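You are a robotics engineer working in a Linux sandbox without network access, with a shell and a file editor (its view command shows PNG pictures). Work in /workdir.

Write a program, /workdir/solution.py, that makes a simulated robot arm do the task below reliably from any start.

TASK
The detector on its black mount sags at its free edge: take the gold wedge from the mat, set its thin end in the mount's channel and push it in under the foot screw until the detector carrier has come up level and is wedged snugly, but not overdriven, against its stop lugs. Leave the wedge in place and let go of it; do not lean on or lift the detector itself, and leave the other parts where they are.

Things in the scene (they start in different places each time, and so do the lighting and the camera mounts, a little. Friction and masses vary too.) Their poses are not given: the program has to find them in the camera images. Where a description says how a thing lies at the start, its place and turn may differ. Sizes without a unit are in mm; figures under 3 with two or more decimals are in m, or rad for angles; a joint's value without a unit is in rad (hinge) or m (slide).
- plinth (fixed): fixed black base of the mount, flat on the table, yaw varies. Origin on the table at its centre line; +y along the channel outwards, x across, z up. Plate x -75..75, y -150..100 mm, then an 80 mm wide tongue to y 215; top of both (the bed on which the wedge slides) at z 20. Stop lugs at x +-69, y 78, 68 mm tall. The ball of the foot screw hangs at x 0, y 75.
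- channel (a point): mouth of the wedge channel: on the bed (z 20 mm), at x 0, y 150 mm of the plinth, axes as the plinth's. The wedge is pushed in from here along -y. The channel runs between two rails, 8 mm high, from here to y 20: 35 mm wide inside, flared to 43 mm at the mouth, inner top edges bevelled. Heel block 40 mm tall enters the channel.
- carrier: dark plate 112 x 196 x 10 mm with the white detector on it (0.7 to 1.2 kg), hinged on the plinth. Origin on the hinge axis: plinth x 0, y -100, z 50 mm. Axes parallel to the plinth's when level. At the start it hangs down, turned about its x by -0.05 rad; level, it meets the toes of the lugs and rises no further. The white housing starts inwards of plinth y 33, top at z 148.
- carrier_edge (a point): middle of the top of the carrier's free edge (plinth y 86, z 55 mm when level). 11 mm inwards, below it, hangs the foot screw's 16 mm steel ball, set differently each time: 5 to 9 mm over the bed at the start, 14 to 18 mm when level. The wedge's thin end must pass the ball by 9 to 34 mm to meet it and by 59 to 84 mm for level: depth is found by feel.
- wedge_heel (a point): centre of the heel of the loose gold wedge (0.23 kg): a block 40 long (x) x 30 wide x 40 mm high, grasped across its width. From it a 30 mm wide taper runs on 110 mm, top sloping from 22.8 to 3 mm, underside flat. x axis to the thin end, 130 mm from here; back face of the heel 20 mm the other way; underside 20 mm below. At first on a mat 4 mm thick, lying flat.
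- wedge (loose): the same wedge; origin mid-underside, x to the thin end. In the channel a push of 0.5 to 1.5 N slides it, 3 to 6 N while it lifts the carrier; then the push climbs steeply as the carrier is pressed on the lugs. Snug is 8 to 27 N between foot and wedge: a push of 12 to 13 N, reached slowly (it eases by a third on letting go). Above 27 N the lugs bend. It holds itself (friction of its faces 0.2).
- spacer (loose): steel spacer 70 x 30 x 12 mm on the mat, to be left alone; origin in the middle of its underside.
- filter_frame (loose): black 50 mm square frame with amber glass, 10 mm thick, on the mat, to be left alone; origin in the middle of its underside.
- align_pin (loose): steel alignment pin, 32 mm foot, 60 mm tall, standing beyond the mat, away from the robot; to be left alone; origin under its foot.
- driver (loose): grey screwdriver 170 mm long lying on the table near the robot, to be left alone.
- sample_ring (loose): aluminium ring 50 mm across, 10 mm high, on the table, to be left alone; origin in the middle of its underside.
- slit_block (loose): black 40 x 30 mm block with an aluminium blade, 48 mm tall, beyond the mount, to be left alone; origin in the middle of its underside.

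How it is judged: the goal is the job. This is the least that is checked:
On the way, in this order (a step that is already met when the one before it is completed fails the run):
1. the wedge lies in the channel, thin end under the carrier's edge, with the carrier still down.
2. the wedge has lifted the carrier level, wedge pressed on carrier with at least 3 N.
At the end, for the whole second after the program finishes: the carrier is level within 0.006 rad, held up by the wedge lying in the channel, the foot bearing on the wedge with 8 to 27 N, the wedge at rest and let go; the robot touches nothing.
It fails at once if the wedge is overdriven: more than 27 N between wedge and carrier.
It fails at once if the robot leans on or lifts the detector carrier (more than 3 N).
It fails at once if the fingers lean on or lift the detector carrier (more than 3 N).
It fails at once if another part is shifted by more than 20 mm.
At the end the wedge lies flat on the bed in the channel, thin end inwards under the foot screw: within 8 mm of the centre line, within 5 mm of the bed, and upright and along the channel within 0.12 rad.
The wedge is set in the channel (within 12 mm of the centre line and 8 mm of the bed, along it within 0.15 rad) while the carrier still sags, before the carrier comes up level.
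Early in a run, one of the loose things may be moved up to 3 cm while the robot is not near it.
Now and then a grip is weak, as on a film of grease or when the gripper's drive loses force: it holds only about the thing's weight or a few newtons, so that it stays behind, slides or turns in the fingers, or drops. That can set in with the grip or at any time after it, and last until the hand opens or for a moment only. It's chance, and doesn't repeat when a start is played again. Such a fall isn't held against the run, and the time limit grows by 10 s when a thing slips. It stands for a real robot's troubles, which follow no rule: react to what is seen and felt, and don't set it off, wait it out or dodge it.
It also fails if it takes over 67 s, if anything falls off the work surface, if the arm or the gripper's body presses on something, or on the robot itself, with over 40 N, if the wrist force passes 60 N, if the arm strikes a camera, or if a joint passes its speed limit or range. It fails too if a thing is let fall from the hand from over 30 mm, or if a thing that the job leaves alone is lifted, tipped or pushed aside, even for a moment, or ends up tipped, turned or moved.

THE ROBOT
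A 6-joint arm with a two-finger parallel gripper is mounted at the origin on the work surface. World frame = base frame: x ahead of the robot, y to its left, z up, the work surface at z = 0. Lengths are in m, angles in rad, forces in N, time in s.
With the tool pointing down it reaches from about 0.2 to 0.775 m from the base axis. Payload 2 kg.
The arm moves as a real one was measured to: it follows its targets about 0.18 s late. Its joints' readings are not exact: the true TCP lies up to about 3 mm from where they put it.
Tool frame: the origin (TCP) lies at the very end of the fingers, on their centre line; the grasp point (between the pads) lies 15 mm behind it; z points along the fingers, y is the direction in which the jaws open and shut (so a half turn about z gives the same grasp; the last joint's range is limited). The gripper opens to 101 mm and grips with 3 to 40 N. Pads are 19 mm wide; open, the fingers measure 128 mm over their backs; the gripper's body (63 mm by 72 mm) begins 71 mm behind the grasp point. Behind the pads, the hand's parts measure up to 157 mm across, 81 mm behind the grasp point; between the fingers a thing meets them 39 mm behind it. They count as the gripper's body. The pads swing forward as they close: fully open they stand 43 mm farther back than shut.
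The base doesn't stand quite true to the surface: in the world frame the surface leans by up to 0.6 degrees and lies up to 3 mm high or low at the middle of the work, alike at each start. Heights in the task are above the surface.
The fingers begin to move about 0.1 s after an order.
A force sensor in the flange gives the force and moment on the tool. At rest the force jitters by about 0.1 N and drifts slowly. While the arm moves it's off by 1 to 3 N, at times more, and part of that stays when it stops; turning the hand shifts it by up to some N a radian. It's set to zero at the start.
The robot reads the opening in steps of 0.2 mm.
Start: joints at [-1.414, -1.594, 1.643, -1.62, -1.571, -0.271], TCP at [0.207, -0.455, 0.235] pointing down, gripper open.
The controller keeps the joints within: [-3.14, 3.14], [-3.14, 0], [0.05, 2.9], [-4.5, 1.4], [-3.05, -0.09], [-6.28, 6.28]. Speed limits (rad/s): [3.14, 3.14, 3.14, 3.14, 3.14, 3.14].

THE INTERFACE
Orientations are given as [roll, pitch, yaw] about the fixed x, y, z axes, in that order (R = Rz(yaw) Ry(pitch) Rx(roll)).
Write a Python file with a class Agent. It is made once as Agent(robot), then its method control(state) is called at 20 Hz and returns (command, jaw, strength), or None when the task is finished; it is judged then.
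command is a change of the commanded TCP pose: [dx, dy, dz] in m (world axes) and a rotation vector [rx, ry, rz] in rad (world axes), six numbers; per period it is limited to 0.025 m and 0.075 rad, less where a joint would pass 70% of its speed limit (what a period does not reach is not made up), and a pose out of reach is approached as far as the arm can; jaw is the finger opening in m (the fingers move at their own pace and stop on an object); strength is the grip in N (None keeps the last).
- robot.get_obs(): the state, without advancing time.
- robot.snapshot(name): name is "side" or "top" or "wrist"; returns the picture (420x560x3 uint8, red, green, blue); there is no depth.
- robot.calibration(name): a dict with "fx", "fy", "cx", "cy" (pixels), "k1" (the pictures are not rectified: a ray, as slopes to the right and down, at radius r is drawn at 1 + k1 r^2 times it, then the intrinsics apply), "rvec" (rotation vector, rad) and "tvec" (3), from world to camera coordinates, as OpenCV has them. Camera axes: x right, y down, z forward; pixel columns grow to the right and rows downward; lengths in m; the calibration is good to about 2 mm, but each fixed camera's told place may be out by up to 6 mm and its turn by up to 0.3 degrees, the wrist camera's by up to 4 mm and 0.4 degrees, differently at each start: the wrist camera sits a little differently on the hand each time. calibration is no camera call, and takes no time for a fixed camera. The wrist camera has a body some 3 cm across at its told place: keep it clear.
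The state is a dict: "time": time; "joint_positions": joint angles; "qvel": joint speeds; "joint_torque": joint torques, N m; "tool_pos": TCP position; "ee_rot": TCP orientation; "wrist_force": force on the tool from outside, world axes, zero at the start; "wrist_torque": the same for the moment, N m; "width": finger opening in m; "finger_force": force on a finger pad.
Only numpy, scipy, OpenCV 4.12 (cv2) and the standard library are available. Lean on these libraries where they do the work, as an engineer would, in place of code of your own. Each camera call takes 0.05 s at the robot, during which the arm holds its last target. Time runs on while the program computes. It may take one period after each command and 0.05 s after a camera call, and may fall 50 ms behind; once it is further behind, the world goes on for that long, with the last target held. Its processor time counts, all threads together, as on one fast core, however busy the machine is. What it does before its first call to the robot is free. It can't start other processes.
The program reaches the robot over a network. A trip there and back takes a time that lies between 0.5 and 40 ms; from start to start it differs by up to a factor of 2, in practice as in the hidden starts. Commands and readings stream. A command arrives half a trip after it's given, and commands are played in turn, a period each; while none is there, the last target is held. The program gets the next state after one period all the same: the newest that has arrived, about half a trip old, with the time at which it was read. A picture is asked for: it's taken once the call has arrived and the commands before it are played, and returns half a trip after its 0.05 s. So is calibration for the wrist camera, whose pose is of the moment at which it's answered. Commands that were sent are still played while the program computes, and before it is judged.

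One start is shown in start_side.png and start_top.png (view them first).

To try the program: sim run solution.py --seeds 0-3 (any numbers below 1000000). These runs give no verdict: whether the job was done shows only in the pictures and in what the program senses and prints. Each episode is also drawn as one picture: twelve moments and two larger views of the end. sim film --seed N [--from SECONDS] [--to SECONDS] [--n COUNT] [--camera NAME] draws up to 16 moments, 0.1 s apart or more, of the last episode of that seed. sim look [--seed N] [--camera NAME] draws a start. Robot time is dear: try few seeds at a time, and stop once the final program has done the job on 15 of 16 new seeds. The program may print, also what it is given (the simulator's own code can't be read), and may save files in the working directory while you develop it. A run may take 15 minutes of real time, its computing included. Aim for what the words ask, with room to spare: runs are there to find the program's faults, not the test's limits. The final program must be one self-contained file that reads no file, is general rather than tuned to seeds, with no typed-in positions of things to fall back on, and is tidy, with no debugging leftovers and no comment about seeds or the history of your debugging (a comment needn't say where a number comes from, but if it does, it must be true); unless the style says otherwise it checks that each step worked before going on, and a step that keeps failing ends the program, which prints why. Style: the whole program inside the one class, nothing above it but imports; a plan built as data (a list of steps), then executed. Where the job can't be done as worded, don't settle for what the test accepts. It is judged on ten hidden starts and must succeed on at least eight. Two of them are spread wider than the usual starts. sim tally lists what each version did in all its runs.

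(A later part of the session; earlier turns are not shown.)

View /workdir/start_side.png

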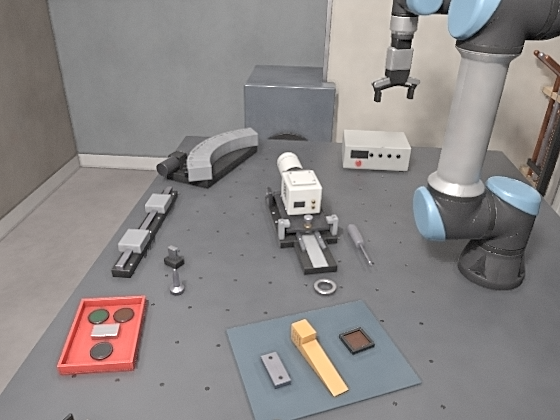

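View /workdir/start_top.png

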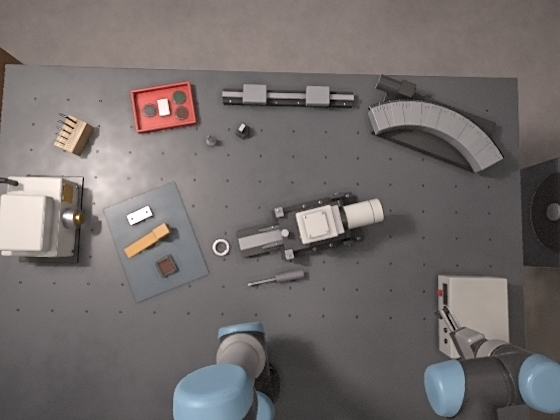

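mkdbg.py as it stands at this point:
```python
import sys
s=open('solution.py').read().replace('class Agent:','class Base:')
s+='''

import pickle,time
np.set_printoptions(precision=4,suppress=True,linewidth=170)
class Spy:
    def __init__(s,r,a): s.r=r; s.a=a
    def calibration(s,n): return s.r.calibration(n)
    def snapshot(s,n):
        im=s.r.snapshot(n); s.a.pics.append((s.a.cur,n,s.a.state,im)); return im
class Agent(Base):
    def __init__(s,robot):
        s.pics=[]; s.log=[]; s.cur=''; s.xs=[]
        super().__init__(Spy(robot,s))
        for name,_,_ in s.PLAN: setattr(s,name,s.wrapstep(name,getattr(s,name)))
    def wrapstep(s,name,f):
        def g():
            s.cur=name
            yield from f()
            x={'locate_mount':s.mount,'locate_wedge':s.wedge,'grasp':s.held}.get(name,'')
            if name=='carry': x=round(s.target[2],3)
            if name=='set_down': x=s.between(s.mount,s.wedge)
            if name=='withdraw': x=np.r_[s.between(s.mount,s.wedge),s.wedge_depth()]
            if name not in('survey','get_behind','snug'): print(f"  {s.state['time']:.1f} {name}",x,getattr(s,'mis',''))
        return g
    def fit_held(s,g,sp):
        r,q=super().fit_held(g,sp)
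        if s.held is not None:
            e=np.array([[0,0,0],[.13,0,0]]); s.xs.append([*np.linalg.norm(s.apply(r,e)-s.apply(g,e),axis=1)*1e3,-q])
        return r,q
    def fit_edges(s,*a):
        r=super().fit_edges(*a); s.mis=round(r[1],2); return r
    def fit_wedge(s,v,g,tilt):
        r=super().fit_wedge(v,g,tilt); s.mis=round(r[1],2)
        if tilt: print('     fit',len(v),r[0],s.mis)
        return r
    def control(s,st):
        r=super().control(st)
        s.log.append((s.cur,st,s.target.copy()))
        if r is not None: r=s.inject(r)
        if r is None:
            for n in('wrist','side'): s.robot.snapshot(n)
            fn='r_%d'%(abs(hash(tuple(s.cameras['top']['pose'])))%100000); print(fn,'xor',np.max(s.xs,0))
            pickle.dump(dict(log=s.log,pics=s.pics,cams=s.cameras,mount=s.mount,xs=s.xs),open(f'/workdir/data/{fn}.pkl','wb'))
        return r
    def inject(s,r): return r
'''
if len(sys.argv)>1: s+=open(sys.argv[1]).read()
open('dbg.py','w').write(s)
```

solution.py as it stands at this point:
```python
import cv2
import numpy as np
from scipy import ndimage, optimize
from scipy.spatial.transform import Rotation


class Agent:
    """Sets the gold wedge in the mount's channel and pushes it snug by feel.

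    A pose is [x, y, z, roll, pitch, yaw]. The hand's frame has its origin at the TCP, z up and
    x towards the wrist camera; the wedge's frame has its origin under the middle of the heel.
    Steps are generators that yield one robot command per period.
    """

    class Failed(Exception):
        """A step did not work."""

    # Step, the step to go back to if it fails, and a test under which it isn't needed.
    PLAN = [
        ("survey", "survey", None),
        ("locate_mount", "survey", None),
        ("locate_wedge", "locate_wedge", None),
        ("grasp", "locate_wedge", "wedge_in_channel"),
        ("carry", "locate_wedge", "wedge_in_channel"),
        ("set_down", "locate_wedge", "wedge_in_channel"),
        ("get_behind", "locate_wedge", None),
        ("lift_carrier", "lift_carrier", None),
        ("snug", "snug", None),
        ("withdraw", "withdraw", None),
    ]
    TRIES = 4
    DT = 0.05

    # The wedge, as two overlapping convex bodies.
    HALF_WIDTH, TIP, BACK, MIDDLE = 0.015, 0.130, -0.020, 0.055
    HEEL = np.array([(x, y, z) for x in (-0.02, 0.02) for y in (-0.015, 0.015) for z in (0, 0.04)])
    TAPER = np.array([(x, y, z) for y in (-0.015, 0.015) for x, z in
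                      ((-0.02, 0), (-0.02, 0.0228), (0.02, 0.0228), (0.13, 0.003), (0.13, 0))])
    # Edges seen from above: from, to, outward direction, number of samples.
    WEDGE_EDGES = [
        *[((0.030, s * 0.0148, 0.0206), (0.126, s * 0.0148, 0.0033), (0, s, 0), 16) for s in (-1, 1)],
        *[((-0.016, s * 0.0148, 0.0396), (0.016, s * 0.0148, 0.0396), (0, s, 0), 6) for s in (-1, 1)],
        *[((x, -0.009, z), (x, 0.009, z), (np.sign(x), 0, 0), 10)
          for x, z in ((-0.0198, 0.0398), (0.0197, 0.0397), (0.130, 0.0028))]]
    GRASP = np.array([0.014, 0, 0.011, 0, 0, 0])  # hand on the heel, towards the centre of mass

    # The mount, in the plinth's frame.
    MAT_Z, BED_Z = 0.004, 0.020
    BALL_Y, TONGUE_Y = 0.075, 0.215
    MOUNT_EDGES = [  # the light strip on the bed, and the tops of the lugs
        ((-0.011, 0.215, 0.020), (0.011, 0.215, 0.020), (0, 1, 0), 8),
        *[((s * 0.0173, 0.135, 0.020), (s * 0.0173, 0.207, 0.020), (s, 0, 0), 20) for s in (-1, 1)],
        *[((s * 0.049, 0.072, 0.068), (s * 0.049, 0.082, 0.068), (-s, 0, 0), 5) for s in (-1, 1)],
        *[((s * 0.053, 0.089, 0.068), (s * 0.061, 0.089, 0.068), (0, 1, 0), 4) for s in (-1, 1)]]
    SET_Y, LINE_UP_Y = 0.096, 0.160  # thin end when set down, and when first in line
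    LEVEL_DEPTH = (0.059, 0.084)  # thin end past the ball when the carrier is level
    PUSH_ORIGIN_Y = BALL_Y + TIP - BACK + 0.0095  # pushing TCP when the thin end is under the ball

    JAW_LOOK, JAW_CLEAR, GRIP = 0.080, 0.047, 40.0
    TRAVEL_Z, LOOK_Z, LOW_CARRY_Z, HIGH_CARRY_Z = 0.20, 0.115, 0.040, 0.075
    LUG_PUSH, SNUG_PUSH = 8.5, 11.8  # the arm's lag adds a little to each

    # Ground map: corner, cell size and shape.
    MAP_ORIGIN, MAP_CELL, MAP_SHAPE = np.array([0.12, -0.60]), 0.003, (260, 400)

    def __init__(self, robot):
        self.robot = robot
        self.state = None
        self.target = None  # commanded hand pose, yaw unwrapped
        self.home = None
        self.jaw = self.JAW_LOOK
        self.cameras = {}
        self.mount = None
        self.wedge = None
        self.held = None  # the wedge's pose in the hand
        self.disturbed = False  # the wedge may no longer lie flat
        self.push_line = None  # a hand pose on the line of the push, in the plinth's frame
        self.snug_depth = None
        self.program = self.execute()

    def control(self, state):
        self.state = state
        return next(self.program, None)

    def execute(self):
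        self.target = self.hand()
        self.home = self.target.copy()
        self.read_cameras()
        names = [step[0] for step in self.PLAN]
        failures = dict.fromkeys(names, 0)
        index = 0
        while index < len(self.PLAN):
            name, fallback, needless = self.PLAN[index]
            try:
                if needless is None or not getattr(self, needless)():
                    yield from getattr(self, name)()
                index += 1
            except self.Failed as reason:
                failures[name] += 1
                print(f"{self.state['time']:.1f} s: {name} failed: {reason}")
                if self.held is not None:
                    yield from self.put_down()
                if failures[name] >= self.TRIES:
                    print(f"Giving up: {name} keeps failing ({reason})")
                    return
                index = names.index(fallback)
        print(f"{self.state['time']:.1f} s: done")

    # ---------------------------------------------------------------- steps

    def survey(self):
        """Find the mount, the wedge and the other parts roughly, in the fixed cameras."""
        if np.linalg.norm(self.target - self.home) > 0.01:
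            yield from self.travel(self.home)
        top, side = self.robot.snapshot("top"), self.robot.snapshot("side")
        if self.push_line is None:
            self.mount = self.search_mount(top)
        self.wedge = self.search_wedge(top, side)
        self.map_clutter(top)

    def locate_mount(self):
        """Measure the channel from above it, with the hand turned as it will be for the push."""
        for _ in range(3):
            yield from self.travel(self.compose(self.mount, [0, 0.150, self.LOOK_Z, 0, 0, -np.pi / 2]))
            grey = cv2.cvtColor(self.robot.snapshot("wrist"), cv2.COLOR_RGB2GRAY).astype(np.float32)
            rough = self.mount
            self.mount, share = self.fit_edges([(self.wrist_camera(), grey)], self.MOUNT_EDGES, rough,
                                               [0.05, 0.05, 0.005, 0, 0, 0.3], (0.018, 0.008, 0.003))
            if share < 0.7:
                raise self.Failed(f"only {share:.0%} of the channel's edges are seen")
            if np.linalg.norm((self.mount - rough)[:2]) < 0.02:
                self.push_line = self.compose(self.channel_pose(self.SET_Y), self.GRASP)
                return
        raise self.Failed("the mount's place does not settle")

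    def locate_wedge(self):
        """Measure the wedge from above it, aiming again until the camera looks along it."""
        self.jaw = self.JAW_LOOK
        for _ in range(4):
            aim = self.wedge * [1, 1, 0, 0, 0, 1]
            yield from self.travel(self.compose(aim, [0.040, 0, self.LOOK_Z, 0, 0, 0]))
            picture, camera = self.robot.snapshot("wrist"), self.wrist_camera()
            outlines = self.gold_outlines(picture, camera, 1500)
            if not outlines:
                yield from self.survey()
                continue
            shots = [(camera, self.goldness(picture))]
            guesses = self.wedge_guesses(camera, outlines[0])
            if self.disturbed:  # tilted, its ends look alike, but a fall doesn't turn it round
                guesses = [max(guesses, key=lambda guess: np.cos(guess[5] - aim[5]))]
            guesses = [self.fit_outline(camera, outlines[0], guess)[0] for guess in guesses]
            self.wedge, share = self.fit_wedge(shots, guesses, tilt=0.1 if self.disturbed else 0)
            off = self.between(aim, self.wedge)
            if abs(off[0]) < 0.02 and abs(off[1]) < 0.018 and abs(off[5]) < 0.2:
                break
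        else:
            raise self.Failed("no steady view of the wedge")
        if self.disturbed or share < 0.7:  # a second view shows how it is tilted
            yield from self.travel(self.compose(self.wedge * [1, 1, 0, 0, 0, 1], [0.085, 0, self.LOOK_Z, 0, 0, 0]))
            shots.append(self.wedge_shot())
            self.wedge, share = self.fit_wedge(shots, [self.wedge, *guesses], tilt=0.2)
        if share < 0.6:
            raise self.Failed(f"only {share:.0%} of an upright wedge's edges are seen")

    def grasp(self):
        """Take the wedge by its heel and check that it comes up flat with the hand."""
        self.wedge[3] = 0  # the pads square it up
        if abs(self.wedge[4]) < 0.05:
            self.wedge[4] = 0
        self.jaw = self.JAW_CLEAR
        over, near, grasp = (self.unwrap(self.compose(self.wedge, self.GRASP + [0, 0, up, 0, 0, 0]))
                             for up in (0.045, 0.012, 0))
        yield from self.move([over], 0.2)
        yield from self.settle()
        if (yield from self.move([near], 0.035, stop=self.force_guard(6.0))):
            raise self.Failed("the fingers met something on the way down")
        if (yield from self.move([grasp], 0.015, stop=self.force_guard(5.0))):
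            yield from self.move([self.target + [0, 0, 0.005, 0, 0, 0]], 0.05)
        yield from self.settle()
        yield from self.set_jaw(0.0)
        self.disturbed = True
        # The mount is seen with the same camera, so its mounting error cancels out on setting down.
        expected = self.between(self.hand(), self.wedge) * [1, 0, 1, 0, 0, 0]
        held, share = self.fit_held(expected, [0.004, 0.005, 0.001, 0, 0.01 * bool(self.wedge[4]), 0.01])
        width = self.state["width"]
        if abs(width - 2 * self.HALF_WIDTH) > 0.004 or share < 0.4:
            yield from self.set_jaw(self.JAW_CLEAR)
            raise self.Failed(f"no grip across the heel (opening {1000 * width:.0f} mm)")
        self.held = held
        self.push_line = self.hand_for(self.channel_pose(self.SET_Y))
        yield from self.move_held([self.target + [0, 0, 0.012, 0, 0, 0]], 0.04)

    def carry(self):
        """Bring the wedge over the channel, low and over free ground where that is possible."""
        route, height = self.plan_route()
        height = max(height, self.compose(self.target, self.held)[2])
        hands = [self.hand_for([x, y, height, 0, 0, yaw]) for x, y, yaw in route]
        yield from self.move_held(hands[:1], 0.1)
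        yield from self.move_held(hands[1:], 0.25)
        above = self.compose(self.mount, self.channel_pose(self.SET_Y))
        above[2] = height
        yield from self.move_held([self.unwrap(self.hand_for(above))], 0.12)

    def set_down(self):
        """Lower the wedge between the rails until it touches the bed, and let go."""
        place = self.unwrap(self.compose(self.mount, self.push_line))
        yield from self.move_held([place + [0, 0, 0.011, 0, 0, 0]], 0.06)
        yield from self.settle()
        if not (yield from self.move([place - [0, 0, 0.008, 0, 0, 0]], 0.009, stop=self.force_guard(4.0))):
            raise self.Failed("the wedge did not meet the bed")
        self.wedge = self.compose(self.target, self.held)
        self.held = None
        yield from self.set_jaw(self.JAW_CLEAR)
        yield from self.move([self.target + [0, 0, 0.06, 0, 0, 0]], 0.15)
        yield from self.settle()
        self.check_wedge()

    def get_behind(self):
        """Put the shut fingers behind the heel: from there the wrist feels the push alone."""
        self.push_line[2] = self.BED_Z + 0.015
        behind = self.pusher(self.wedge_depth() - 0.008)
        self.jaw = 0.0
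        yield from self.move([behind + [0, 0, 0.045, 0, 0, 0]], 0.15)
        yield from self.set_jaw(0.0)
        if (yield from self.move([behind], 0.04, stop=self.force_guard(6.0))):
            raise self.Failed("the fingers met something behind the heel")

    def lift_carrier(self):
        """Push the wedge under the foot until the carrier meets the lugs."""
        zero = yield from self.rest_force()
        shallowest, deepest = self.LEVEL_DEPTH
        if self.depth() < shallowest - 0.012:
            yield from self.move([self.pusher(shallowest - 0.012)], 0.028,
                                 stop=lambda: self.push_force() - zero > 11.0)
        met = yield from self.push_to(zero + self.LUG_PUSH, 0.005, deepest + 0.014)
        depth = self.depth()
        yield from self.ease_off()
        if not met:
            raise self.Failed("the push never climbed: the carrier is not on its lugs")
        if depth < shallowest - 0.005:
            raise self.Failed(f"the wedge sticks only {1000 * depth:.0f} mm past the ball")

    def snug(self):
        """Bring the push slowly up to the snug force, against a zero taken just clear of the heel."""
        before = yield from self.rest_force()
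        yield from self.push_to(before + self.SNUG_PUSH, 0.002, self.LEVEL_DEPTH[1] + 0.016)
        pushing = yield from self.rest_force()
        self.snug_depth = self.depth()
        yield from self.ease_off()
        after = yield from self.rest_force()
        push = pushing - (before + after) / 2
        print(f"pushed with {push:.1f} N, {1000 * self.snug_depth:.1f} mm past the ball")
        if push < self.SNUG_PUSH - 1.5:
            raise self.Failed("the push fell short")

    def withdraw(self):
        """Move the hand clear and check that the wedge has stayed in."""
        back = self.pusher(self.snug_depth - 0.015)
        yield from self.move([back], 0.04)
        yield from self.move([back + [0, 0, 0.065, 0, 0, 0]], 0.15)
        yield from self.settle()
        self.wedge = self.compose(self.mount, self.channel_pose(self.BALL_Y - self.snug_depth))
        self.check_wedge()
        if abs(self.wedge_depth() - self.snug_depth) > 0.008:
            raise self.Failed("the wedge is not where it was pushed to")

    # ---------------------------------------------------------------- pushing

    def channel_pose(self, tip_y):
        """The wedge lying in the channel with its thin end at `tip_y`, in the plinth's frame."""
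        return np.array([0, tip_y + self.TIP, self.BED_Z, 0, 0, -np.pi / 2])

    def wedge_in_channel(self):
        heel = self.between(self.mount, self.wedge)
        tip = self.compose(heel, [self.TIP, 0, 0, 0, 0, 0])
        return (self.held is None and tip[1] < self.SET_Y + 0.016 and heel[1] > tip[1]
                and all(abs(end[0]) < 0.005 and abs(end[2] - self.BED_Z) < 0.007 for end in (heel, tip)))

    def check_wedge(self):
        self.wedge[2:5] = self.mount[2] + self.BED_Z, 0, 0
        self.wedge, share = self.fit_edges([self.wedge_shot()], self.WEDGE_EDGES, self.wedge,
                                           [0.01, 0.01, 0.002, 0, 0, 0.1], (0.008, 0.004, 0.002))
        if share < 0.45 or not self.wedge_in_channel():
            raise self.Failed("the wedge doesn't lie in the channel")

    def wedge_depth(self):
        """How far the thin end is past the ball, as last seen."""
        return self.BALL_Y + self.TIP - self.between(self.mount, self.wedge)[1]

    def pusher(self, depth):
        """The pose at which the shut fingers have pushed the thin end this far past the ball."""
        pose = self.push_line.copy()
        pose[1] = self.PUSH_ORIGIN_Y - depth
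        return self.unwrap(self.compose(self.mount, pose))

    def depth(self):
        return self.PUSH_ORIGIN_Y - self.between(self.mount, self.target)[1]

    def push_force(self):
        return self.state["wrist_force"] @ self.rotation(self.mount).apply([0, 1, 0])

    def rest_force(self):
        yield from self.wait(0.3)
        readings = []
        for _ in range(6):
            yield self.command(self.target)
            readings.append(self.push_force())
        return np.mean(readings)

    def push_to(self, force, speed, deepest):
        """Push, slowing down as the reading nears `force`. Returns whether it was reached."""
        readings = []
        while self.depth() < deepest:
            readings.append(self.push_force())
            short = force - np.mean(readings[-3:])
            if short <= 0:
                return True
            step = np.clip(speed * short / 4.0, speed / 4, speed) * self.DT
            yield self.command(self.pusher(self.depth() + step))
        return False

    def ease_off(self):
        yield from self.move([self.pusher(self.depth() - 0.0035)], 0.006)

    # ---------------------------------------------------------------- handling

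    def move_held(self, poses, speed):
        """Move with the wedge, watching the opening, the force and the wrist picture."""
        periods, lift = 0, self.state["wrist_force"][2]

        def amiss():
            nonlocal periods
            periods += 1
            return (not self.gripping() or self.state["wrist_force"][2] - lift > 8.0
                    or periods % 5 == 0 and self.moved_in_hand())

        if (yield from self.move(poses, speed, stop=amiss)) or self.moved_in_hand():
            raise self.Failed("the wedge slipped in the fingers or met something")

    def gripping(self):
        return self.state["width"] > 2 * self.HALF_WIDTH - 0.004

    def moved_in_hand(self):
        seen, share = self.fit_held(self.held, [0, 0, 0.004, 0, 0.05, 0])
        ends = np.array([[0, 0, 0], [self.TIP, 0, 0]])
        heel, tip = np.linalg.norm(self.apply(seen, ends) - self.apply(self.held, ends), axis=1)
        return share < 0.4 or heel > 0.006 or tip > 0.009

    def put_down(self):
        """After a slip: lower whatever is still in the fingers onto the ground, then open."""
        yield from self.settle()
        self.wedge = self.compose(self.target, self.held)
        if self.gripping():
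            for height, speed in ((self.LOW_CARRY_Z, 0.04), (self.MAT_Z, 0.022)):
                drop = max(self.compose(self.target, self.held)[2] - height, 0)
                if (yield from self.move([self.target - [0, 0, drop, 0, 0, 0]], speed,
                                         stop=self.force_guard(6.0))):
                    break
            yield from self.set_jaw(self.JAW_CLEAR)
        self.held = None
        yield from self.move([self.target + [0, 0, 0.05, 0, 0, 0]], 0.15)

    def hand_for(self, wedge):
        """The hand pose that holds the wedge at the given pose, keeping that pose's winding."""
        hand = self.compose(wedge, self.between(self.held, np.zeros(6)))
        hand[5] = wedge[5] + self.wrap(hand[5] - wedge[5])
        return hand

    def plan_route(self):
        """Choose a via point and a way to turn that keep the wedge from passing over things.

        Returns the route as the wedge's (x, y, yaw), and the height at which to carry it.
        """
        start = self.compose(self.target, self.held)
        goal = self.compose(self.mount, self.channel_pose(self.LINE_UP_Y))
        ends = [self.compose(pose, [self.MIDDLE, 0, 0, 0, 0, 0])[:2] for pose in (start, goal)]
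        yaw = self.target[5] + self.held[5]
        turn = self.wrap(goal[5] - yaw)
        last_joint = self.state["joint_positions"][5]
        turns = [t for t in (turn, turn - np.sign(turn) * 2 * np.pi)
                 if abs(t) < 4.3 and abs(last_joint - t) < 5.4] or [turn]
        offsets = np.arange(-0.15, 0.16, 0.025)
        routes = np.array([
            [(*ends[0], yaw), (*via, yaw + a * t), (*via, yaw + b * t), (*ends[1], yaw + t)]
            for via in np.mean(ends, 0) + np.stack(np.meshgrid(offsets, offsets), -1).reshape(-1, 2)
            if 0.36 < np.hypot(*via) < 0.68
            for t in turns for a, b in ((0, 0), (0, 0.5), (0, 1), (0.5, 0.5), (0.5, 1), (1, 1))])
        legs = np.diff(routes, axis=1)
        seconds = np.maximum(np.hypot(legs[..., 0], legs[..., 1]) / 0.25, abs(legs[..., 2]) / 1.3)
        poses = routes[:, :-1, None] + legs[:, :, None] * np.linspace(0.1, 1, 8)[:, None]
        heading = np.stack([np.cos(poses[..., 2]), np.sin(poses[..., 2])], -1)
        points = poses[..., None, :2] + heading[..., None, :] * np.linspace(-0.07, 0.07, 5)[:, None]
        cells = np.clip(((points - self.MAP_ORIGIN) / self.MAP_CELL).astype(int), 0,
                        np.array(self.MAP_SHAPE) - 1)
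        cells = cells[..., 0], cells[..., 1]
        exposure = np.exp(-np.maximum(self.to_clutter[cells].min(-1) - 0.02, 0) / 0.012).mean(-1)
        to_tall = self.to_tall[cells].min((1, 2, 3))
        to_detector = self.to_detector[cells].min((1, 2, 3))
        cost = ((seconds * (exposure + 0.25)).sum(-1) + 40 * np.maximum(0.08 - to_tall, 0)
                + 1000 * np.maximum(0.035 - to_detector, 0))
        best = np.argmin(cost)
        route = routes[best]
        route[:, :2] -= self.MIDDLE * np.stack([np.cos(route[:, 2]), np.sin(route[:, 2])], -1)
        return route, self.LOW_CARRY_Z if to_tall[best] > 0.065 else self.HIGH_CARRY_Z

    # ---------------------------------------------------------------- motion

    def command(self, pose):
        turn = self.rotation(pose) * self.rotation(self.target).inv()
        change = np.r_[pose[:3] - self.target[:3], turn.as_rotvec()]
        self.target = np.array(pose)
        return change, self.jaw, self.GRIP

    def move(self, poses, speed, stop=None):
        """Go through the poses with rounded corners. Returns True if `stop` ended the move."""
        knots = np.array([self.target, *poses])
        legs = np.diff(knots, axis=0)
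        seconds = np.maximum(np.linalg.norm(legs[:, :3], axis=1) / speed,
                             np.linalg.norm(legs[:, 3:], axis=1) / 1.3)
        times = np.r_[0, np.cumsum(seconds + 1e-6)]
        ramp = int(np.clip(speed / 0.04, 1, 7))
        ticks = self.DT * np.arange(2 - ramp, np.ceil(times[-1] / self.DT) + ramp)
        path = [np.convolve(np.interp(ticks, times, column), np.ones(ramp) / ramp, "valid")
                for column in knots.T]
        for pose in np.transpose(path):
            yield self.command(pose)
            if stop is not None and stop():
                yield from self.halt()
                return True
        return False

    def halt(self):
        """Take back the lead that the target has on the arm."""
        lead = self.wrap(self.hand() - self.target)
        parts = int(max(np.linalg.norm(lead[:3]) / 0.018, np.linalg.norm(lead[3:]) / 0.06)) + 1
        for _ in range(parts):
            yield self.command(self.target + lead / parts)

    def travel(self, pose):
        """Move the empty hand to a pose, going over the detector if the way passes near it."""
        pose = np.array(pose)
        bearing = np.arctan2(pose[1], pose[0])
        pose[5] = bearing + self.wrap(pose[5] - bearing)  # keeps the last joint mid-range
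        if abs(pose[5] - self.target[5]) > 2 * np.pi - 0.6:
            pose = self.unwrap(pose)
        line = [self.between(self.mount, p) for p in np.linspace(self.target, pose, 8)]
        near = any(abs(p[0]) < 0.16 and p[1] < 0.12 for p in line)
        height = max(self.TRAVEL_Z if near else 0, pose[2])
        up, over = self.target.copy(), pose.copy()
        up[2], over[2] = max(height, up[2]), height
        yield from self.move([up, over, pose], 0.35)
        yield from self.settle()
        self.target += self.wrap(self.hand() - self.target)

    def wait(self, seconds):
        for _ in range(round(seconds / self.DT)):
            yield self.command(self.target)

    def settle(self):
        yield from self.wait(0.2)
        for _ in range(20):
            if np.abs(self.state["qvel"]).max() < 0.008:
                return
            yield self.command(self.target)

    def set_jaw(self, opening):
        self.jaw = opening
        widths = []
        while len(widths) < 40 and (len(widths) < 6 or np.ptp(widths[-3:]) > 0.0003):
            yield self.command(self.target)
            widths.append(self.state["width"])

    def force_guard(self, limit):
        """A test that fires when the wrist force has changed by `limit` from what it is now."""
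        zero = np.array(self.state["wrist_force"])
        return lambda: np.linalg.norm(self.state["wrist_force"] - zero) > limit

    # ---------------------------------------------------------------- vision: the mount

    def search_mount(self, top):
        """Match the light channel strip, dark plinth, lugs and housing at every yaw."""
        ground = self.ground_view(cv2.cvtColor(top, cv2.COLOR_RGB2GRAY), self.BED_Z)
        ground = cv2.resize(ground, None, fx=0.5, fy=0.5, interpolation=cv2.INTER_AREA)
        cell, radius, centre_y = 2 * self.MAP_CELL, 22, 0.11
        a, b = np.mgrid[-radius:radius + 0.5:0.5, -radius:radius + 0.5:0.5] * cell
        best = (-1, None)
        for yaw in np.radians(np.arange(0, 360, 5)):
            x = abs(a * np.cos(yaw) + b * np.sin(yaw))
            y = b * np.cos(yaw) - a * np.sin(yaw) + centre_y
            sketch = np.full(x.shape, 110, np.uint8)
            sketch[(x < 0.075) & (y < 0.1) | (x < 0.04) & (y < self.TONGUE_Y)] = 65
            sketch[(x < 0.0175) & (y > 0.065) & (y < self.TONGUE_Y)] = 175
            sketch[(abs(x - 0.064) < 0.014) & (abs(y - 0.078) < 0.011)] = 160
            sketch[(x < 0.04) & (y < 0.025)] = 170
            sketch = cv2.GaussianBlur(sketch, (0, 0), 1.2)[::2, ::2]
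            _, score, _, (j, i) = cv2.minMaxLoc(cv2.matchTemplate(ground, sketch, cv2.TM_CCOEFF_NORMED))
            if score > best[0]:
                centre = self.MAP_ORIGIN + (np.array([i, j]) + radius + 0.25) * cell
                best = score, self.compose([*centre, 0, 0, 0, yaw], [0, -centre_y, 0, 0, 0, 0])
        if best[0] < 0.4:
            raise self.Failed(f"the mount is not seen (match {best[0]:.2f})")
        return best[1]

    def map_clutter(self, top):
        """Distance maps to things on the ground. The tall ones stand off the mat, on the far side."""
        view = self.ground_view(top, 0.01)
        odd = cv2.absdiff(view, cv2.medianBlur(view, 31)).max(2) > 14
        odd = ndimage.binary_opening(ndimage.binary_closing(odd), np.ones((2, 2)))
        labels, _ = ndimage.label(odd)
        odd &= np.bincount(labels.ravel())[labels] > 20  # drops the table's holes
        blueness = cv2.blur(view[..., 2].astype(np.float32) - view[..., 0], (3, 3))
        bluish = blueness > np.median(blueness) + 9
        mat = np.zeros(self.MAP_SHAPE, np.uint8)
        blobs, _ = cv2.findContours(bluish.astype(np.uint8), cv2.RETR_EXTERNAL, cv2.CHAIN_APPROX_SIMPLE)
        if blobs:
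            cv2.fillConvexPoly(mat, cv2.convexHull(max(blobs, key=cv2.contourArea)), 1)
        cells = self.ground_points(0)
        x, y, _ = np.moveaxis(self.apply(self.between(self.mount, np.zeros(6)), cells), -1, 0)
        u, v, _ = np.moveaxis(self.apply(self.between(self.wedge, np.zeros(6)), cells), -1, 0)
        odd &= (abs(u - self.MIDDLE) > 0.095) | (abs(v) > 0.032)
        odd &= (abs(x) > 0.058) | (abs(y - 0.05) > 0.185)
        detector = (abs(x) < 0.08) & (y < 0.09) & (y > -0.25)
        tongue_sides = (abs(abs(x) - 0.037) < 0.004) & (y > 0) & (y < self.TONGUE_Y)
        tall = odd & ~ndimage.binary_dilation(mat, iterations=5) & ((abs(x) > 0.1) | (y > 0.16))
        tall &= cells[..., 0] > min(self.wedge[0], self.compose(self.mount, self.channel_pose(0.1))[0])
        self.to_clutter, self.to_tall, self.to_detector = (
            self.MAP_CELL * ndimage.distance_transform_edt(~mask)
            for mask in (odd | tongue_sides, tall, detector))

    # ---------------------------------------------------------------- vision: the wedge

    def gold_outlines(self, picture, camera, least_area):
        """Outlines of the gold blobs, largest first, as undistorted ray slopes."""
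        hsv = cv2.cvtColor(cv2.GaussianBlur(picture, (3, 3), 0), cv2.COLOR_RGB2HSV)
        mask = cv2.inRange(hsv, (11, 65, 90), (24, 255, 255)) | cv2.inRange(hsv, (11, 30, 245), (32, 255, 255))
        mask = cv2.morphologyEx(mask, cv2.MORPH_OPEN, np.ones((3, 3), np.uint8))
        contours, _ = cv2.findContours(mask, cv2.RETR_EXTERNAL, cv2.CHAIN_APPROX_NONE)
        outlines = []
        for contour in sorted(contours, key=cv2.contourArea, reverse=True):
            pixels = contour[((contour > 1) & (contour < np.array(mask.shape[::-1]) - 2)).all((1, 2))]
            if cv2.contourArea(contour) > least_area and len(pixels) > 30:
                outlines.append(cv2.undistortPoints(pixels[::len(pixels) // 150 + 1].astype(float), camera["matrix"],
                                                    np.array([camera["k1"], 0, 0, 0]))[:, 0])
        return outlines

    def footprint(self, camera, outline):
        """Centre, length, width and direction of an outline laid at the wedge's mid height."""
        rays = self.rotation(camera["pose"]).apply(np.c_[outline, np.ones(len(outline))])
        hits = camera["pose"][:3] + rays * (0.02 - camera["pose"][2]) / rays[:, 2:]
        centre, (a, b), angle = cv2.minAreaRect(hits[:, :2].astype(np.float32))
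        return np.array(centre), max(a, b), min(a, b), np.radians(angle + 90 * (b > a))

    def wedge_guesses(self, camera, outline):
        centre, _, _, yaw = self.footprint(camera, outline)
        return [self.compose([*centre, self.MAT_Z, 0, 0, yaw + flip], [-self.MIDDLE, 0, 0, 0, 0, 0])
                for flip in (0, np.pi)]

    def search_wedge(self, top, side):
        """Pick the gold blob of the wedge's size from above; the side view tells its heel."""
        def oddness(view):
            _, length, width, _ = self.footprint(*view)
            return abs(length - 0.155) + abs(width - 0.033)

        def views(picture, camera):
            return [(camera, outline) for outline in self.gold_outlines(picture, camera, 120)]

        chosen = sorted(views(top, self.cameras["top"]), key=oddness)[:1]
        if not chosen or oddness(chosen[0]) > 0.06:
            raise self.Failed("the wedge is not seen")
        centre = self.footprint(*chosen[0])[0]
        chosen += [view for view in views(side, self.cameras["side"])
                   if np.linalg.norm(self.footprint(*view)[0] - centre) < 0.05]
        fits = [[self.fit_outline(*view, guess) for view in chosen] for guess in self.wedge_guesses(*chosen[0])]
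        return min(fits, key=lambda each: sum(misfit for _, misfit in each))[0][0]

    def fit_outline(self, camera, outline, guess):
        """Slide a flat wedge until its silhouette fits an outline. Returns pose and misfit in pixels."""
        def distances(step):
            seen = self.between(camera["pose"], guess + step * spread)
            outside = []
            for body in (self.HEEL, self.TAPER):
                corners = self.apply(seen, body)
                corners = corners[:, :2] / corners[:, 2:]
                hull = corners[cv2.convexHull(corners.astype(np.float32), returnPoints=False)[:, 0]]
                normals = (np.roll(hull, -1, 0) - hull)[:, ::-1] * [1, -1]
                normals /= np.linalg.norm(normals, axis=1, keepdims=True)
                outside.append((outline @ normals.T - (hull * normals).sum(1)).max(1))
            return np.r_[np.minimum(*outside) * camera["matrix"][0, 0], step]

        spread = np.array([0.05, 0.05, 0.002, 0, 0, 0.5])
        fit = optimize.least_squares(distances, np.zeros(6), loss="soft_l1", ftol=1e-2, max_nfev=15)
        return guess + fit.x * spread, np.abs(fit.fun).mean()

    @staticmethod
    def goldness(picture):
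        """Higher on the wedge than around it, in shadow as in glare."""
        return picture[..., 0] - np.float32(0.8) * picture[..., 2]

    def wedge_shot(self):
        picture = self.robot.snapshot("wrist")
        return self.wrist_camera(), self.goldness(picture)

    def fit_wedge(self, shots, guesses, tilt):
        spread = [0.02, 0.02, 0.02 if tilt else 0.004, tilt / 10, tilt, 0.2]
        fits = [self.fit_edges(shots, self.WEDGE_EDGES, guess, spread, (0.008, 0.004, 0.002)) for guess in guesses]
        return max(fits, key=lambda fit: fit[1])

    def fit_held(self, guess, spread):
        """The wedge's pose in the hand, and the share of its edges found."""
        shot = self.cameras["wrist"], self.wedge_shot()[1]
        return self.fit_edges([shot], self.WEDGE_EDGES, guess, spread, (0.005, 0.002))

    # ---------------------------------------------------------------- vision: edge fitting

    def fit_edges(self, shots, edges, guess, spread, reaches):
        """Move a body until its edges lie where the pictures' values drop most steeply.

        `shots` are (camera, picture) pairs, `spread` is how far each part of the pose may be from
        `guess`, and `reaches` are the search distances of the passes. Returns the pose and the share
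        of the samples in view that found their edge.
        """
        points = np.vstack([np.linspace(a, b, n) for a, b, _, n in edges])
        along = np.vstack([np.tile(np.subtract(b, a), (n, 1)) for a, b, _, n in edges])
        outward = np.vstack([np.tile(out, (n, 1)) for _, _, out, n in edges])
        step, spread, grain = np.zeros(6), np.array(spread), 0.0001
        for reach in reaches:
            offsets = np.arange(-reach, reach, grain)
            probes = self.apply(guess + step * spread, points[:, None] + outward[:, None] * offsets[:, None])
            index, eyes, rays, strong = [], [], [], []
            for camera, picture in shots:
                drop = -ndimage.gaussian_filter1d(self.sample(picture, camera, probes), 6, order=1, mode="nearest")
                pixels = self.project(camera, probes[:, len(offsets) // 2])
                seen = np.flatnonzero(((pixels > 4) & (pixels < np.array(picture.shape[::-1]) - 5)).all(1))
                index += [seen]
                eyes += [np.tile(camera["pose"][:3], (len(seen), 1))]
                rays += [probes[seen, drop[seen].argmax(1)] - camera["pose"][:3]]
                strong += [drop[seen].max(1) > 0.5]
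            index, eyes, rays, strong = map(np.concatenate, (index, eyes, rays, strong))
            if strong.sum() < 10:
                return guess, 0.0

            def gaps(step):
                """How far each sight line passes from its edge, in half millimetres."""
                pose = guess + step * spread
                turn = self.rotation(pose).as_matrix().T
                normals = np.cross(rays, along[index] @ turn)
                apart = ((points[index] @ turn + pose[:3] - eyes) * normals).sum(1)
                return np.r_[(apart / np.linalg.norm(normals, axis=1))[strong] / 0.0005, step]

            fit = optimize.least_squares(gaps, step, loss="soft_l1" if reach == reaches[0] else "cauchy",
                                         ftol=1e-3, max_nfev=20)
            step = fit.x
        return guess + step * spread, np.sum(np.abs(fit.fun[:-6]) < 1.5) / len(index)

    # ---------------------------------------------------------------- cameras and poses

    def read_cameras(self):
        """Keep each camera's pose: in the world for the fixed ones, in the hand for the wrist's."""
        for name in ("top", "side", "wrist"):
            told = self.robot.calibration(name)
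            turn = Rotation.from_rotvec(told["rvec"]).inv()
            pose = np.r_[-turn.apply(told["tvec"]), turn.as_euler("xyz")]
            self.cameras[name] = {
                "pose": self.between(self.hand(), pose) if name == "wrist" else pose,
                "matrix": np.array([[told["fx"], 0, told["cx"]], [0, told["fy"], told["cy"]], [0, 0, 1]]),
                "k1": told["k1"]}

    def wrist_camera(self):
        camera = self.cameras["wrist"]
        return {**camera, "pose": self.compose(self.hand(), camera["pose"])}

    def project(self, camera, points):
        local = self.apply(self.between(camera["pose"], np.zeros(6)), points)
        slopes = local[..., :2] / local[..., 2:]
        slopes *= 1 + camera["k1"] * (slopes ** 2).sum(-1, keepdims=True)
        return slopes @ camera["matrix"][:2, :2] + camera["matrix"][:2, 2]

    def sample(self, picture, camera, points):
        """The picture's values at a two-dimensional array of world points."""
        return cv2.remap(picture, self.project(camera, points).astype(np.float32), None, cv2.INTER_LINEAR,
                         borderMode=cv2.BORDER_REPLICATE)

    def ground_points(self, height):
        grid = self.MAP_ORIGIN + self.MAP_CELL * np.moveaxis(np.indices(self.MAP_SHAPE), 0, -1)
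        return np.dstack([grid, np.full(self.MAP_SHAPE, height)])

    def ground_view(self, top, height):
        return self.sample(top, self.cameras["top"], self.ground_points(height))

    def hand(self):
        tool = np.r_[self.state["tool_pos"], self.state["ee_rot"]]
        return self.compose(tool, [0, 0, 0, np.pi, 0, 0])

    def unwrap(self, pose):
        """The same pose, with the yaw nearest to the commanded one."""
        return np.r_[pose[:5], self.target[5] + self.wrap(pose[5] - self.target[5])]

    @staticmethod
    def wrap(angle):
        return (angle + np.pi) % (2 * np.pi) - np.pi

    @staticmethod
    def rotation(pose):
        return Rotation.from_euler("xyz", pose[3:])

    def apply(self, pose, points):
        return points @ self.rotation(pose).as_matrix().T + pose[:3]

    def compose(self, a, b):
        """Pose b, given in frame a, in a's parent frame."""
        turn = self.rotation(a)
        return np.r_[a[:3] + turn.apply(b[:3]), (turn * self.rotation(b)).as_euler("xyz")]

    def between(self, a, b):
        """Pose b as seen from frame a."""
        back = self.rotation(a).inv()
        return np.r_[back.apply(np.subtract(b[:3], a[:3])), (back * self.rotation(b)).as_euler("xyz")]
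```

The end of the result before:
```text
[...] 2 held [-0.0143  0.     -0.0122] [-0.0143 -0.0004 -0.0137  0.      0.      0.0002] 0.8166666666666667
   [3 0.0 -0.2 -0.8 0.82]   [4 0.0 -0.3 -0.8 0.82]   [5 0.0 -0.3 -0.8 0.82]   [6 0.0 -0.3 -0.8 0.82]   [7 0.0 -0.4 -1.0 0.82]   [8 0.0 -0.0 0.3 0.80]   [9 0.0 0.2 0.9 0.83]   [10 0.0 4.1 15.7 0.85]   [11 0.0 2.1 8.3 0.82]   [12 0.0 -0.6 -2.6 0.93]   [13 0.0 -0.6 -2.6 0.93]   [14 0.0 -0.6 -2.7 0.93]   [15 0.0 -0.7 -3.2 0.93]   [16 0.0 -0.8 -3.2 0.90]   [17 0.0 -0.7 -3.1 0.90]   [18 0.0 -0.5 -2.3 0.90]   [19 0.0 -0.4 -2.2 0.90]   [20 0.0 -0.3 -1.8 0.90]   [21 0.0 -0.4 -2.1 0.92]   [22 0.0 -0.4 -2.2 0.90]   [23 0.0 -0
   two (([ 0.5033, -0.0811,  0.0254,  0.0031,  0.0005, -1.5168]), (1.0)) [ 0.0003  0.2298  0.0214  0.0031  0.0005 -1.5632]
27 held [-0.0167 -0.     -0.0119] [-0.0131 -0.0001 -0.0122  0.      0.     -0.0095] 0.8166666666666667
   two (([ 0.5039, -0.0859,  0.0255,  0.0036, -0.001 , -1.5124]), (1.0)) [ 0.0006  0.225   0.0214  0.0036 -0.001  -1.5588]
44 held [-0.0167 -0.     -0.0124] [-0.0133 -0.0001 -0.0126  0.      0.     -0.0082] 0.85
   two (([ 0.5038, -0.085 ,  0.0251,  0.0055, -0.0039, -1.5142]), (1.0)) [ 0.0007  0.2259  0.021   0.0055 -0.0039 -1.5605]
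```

```bash
cd /workdir; python3 - <<'E'
s=open('solution.py').read()
def rep(a,b):
    global s
    assert s.count(a)==1,a
    s=s.replace(a,b)
def cut(a,b,new):
    global s
    i=s.index(a); j=s.index(b,i); s=s[:i]+new+s[j:]
cut("    def moved_in_hand","    def put_down",'''    def moved_in_hand(self):
        """Whether the wedge has sunk or tipped. Colour and brightness must agree: a glint fools one."""
        picture = self.robot.snapshot("wrist")
        ends = np.array([[0, 0, 0], [self.TIP, 0, 0]])
        for values in (self.goldness(picture), picture[..., 0].astype(np.float32)):
            seen, share = self.fit_held(values, self.held, [0, 0, 0.004, 0, 0.05, 0])
            heel, tip = np.linalg.norm(self.apply(seen, ends) - self.apply(self.held, ends), axis=1)
            if share > 0.5 and heel < 0.006 and tip < 0.009:
                return False
        return True

''')
cut("    def fit_held","    # ---------------------------------------------------------------- vision: edge",'''    def fit_held(self, values, guess, spread):
        """The wedge's pose in the hand, and the share of its edges found."""
        return self.fit_edges([(self.cameras["wrist"], values)], self.WEDGE_EDGES, guess, spread, (0.005, 0.002))

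''')
rep("held, share = self.fit_held(expected, [","held, share = self.fit_held(self.goldness(self.robot.snapshot(\"wrist\")), expected,\n                                    [")
rep("np.float32(0.8)","np.float32(0.75)")
open('solution.py','w').write(s)
s=open('mkdbg.py').read()
rep("def fit_held(s,g,sp)","def fit_held(s,v,g,sp)"); rep("fit_held(g,sp)","fit_held(v,g,sp)")
open('mkdbg.py','w').write(s)
E
python3 mkdbg.py; sim run dbg.py --seeds 1-4
```

```text
seed 1: ran (39.73 s, 0.08 s of it while the program computed)
  peaks (forces smoothed over 0.04 s; joint_speed as a share of its limit): {'wrist_N': 13.37, 'joint_speed': 0.37}
  printed:
      3.0 locate_mount [ 0.6393 -0.1078  0.0017  0.      0.      0.268 ] 0.97
      6.1 locate_wedge [0.3884 0.3026 0.0046 0.     0.     1.5862] 1.0
      9.9 grasp [-0.0128  0.0027 -0.0097  0.      0.     -0.0182] 0.95
      14.4 carry 0.05 0.95
      17.5 set_down [-0.0002  0.2278  0.0211  0.      0.     -1.57  ] 0.98
      31.3 lift_carrier  0.98
    pushed with 12.7 N, 85.7 mm past the ball
      38.3 withdraw [ 0.0005  0.1221  0.0192  0.      0.     -1.5526  0.0829] 0.8
    38.3 s: done
    r_834 xor [ 0.7976  2.6611 -0.8667]
seed 2: ran (34.73 s)
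  peaks (forces smoothed over 0.04 s; joint_speed as a share of its limit): {'wrist_N': 13.21, 'joint_speed': 0.39}
  printed:
      3.2 locate_mount [ 0.4666 -0.3117  0.0016  0.      0.     -0.2501] 1.0
      5.3 locate_wedge [ 0.5609  0.3304  0.0044  0.      0.     -1.8467] 1.0
      9.1 grasp [-0.0123 -0.0011 -0.0105  0.      0.      0.0084] 0.95
      12.9 carry 0.086 0.95
      16.8 set_down [ 0.0002  0.2281  0.0203  0.      0.     -1.5695] 0.97
      27.4 lift_carrier  0.97
    pushed with 12.2 N, 68.9 mm past the ball
      33.3 withdraw [-0.0005  0.1402  0.02    0.      0.     -1.5865  0.0648] 0.89
    33.3 s: done
    r_51052 xor [ 1.4243  3.075  -0.9333]
seed 3: ran (44.81 s, 0.06 s of it while the program computed)
  peaks (forces smoothed over 0.04 s; joint_speed as a share of its limit): {'wrist_N': 14.05, 'joint_speed': 0.51}
  printed:
      2.4 locate_mount [ 0.5137 -0.3106  0.004   0.      0.      0.0464] 0.92
      5.5 locate_wedge [0.3678 0.2443 0.0063 0.     0.     1.5611] 0.95
      9.4 grasp [-0.0125 -0.0004 -0.0092  0.      0.     -0.0035] 0.9
    11.0 s: carry failed: the wedge slipped in the fingers or met something
         fit 1 [0.4704 0.185  0.0073 0.0027 0.0123 2.1528] 1.0
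         fit 2 [0.47   0.1847 0.007  0.0124 0.0102 2.1498] 1.0
      15.7 locate_wedge [0.47   0.1847 0.007  0.0124 0.0102 2.1498] 1.0
      19.7 grasp [-0.0131 -0.0004 -0.0097  0.      0.     -0.0004] 0.78
      23.8 carry 0.05 0.95
      26.8 set_down [ 0.0004  0.228   0.0217  0.      0.     -1.5738] 1.0
      37.0 lift_carrier  1.0
    pushed with 12.4 N, 68.6 mm past the ball
      43.3 withdraw [ 0.0003  0.1368  0.022   0.      0.     -1.5669  0.0682] 0.86
    43.3 s: done
    r_10685 xor [ 5.5983 13.1706 -0.7833]
seed 4: ran (36.99 s, 0.07 s of it while the program computed)
  peaks (forces smoothed over 0.04 s; joint_speed as a share of its limit): {'wrist_N': 12.33, 'joint_speed': 0.36}
  printed:
      2.8 locate_mount [ 0.5497 -0.2283 -0.001   0.      0.     -0.2517] 0.92
      4.8 locate_wedge [ 0.507   0.3965  0.0015  0.      0.     -1.7509] 1.0
      8.7 grasp [-0.012  -0.0005 -0.01    0.      0.      0.0079] 0.75
      12.7 carry 0.085 0.8
      16.5 set_down [-0.0003  0.2263  0.0238  0.      0.     -1.5717] 1.0
      29.1 lift_carrier  1.0
    pushed with 12.6 N, 79.8 mm past the ball
      35.5 withdraw [ 0.      0.1254  0.021   0.      0.     -1.5773  0.0796] 0.84
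    35.5 s: done
    r_98132 xor [ 0.4266  1.5957 -0.75  ]
seed 1 drawn, picture: /workdir/pics/film_23_1.png
seed 2 drawn, picture: /workdir/pics/film_23_2.png
seed 3 drawn, picture: /workdir/pics/film_23_3.png
seed 4 drawn, picture: /workdir/pics/film_23_4.png
4 run
```

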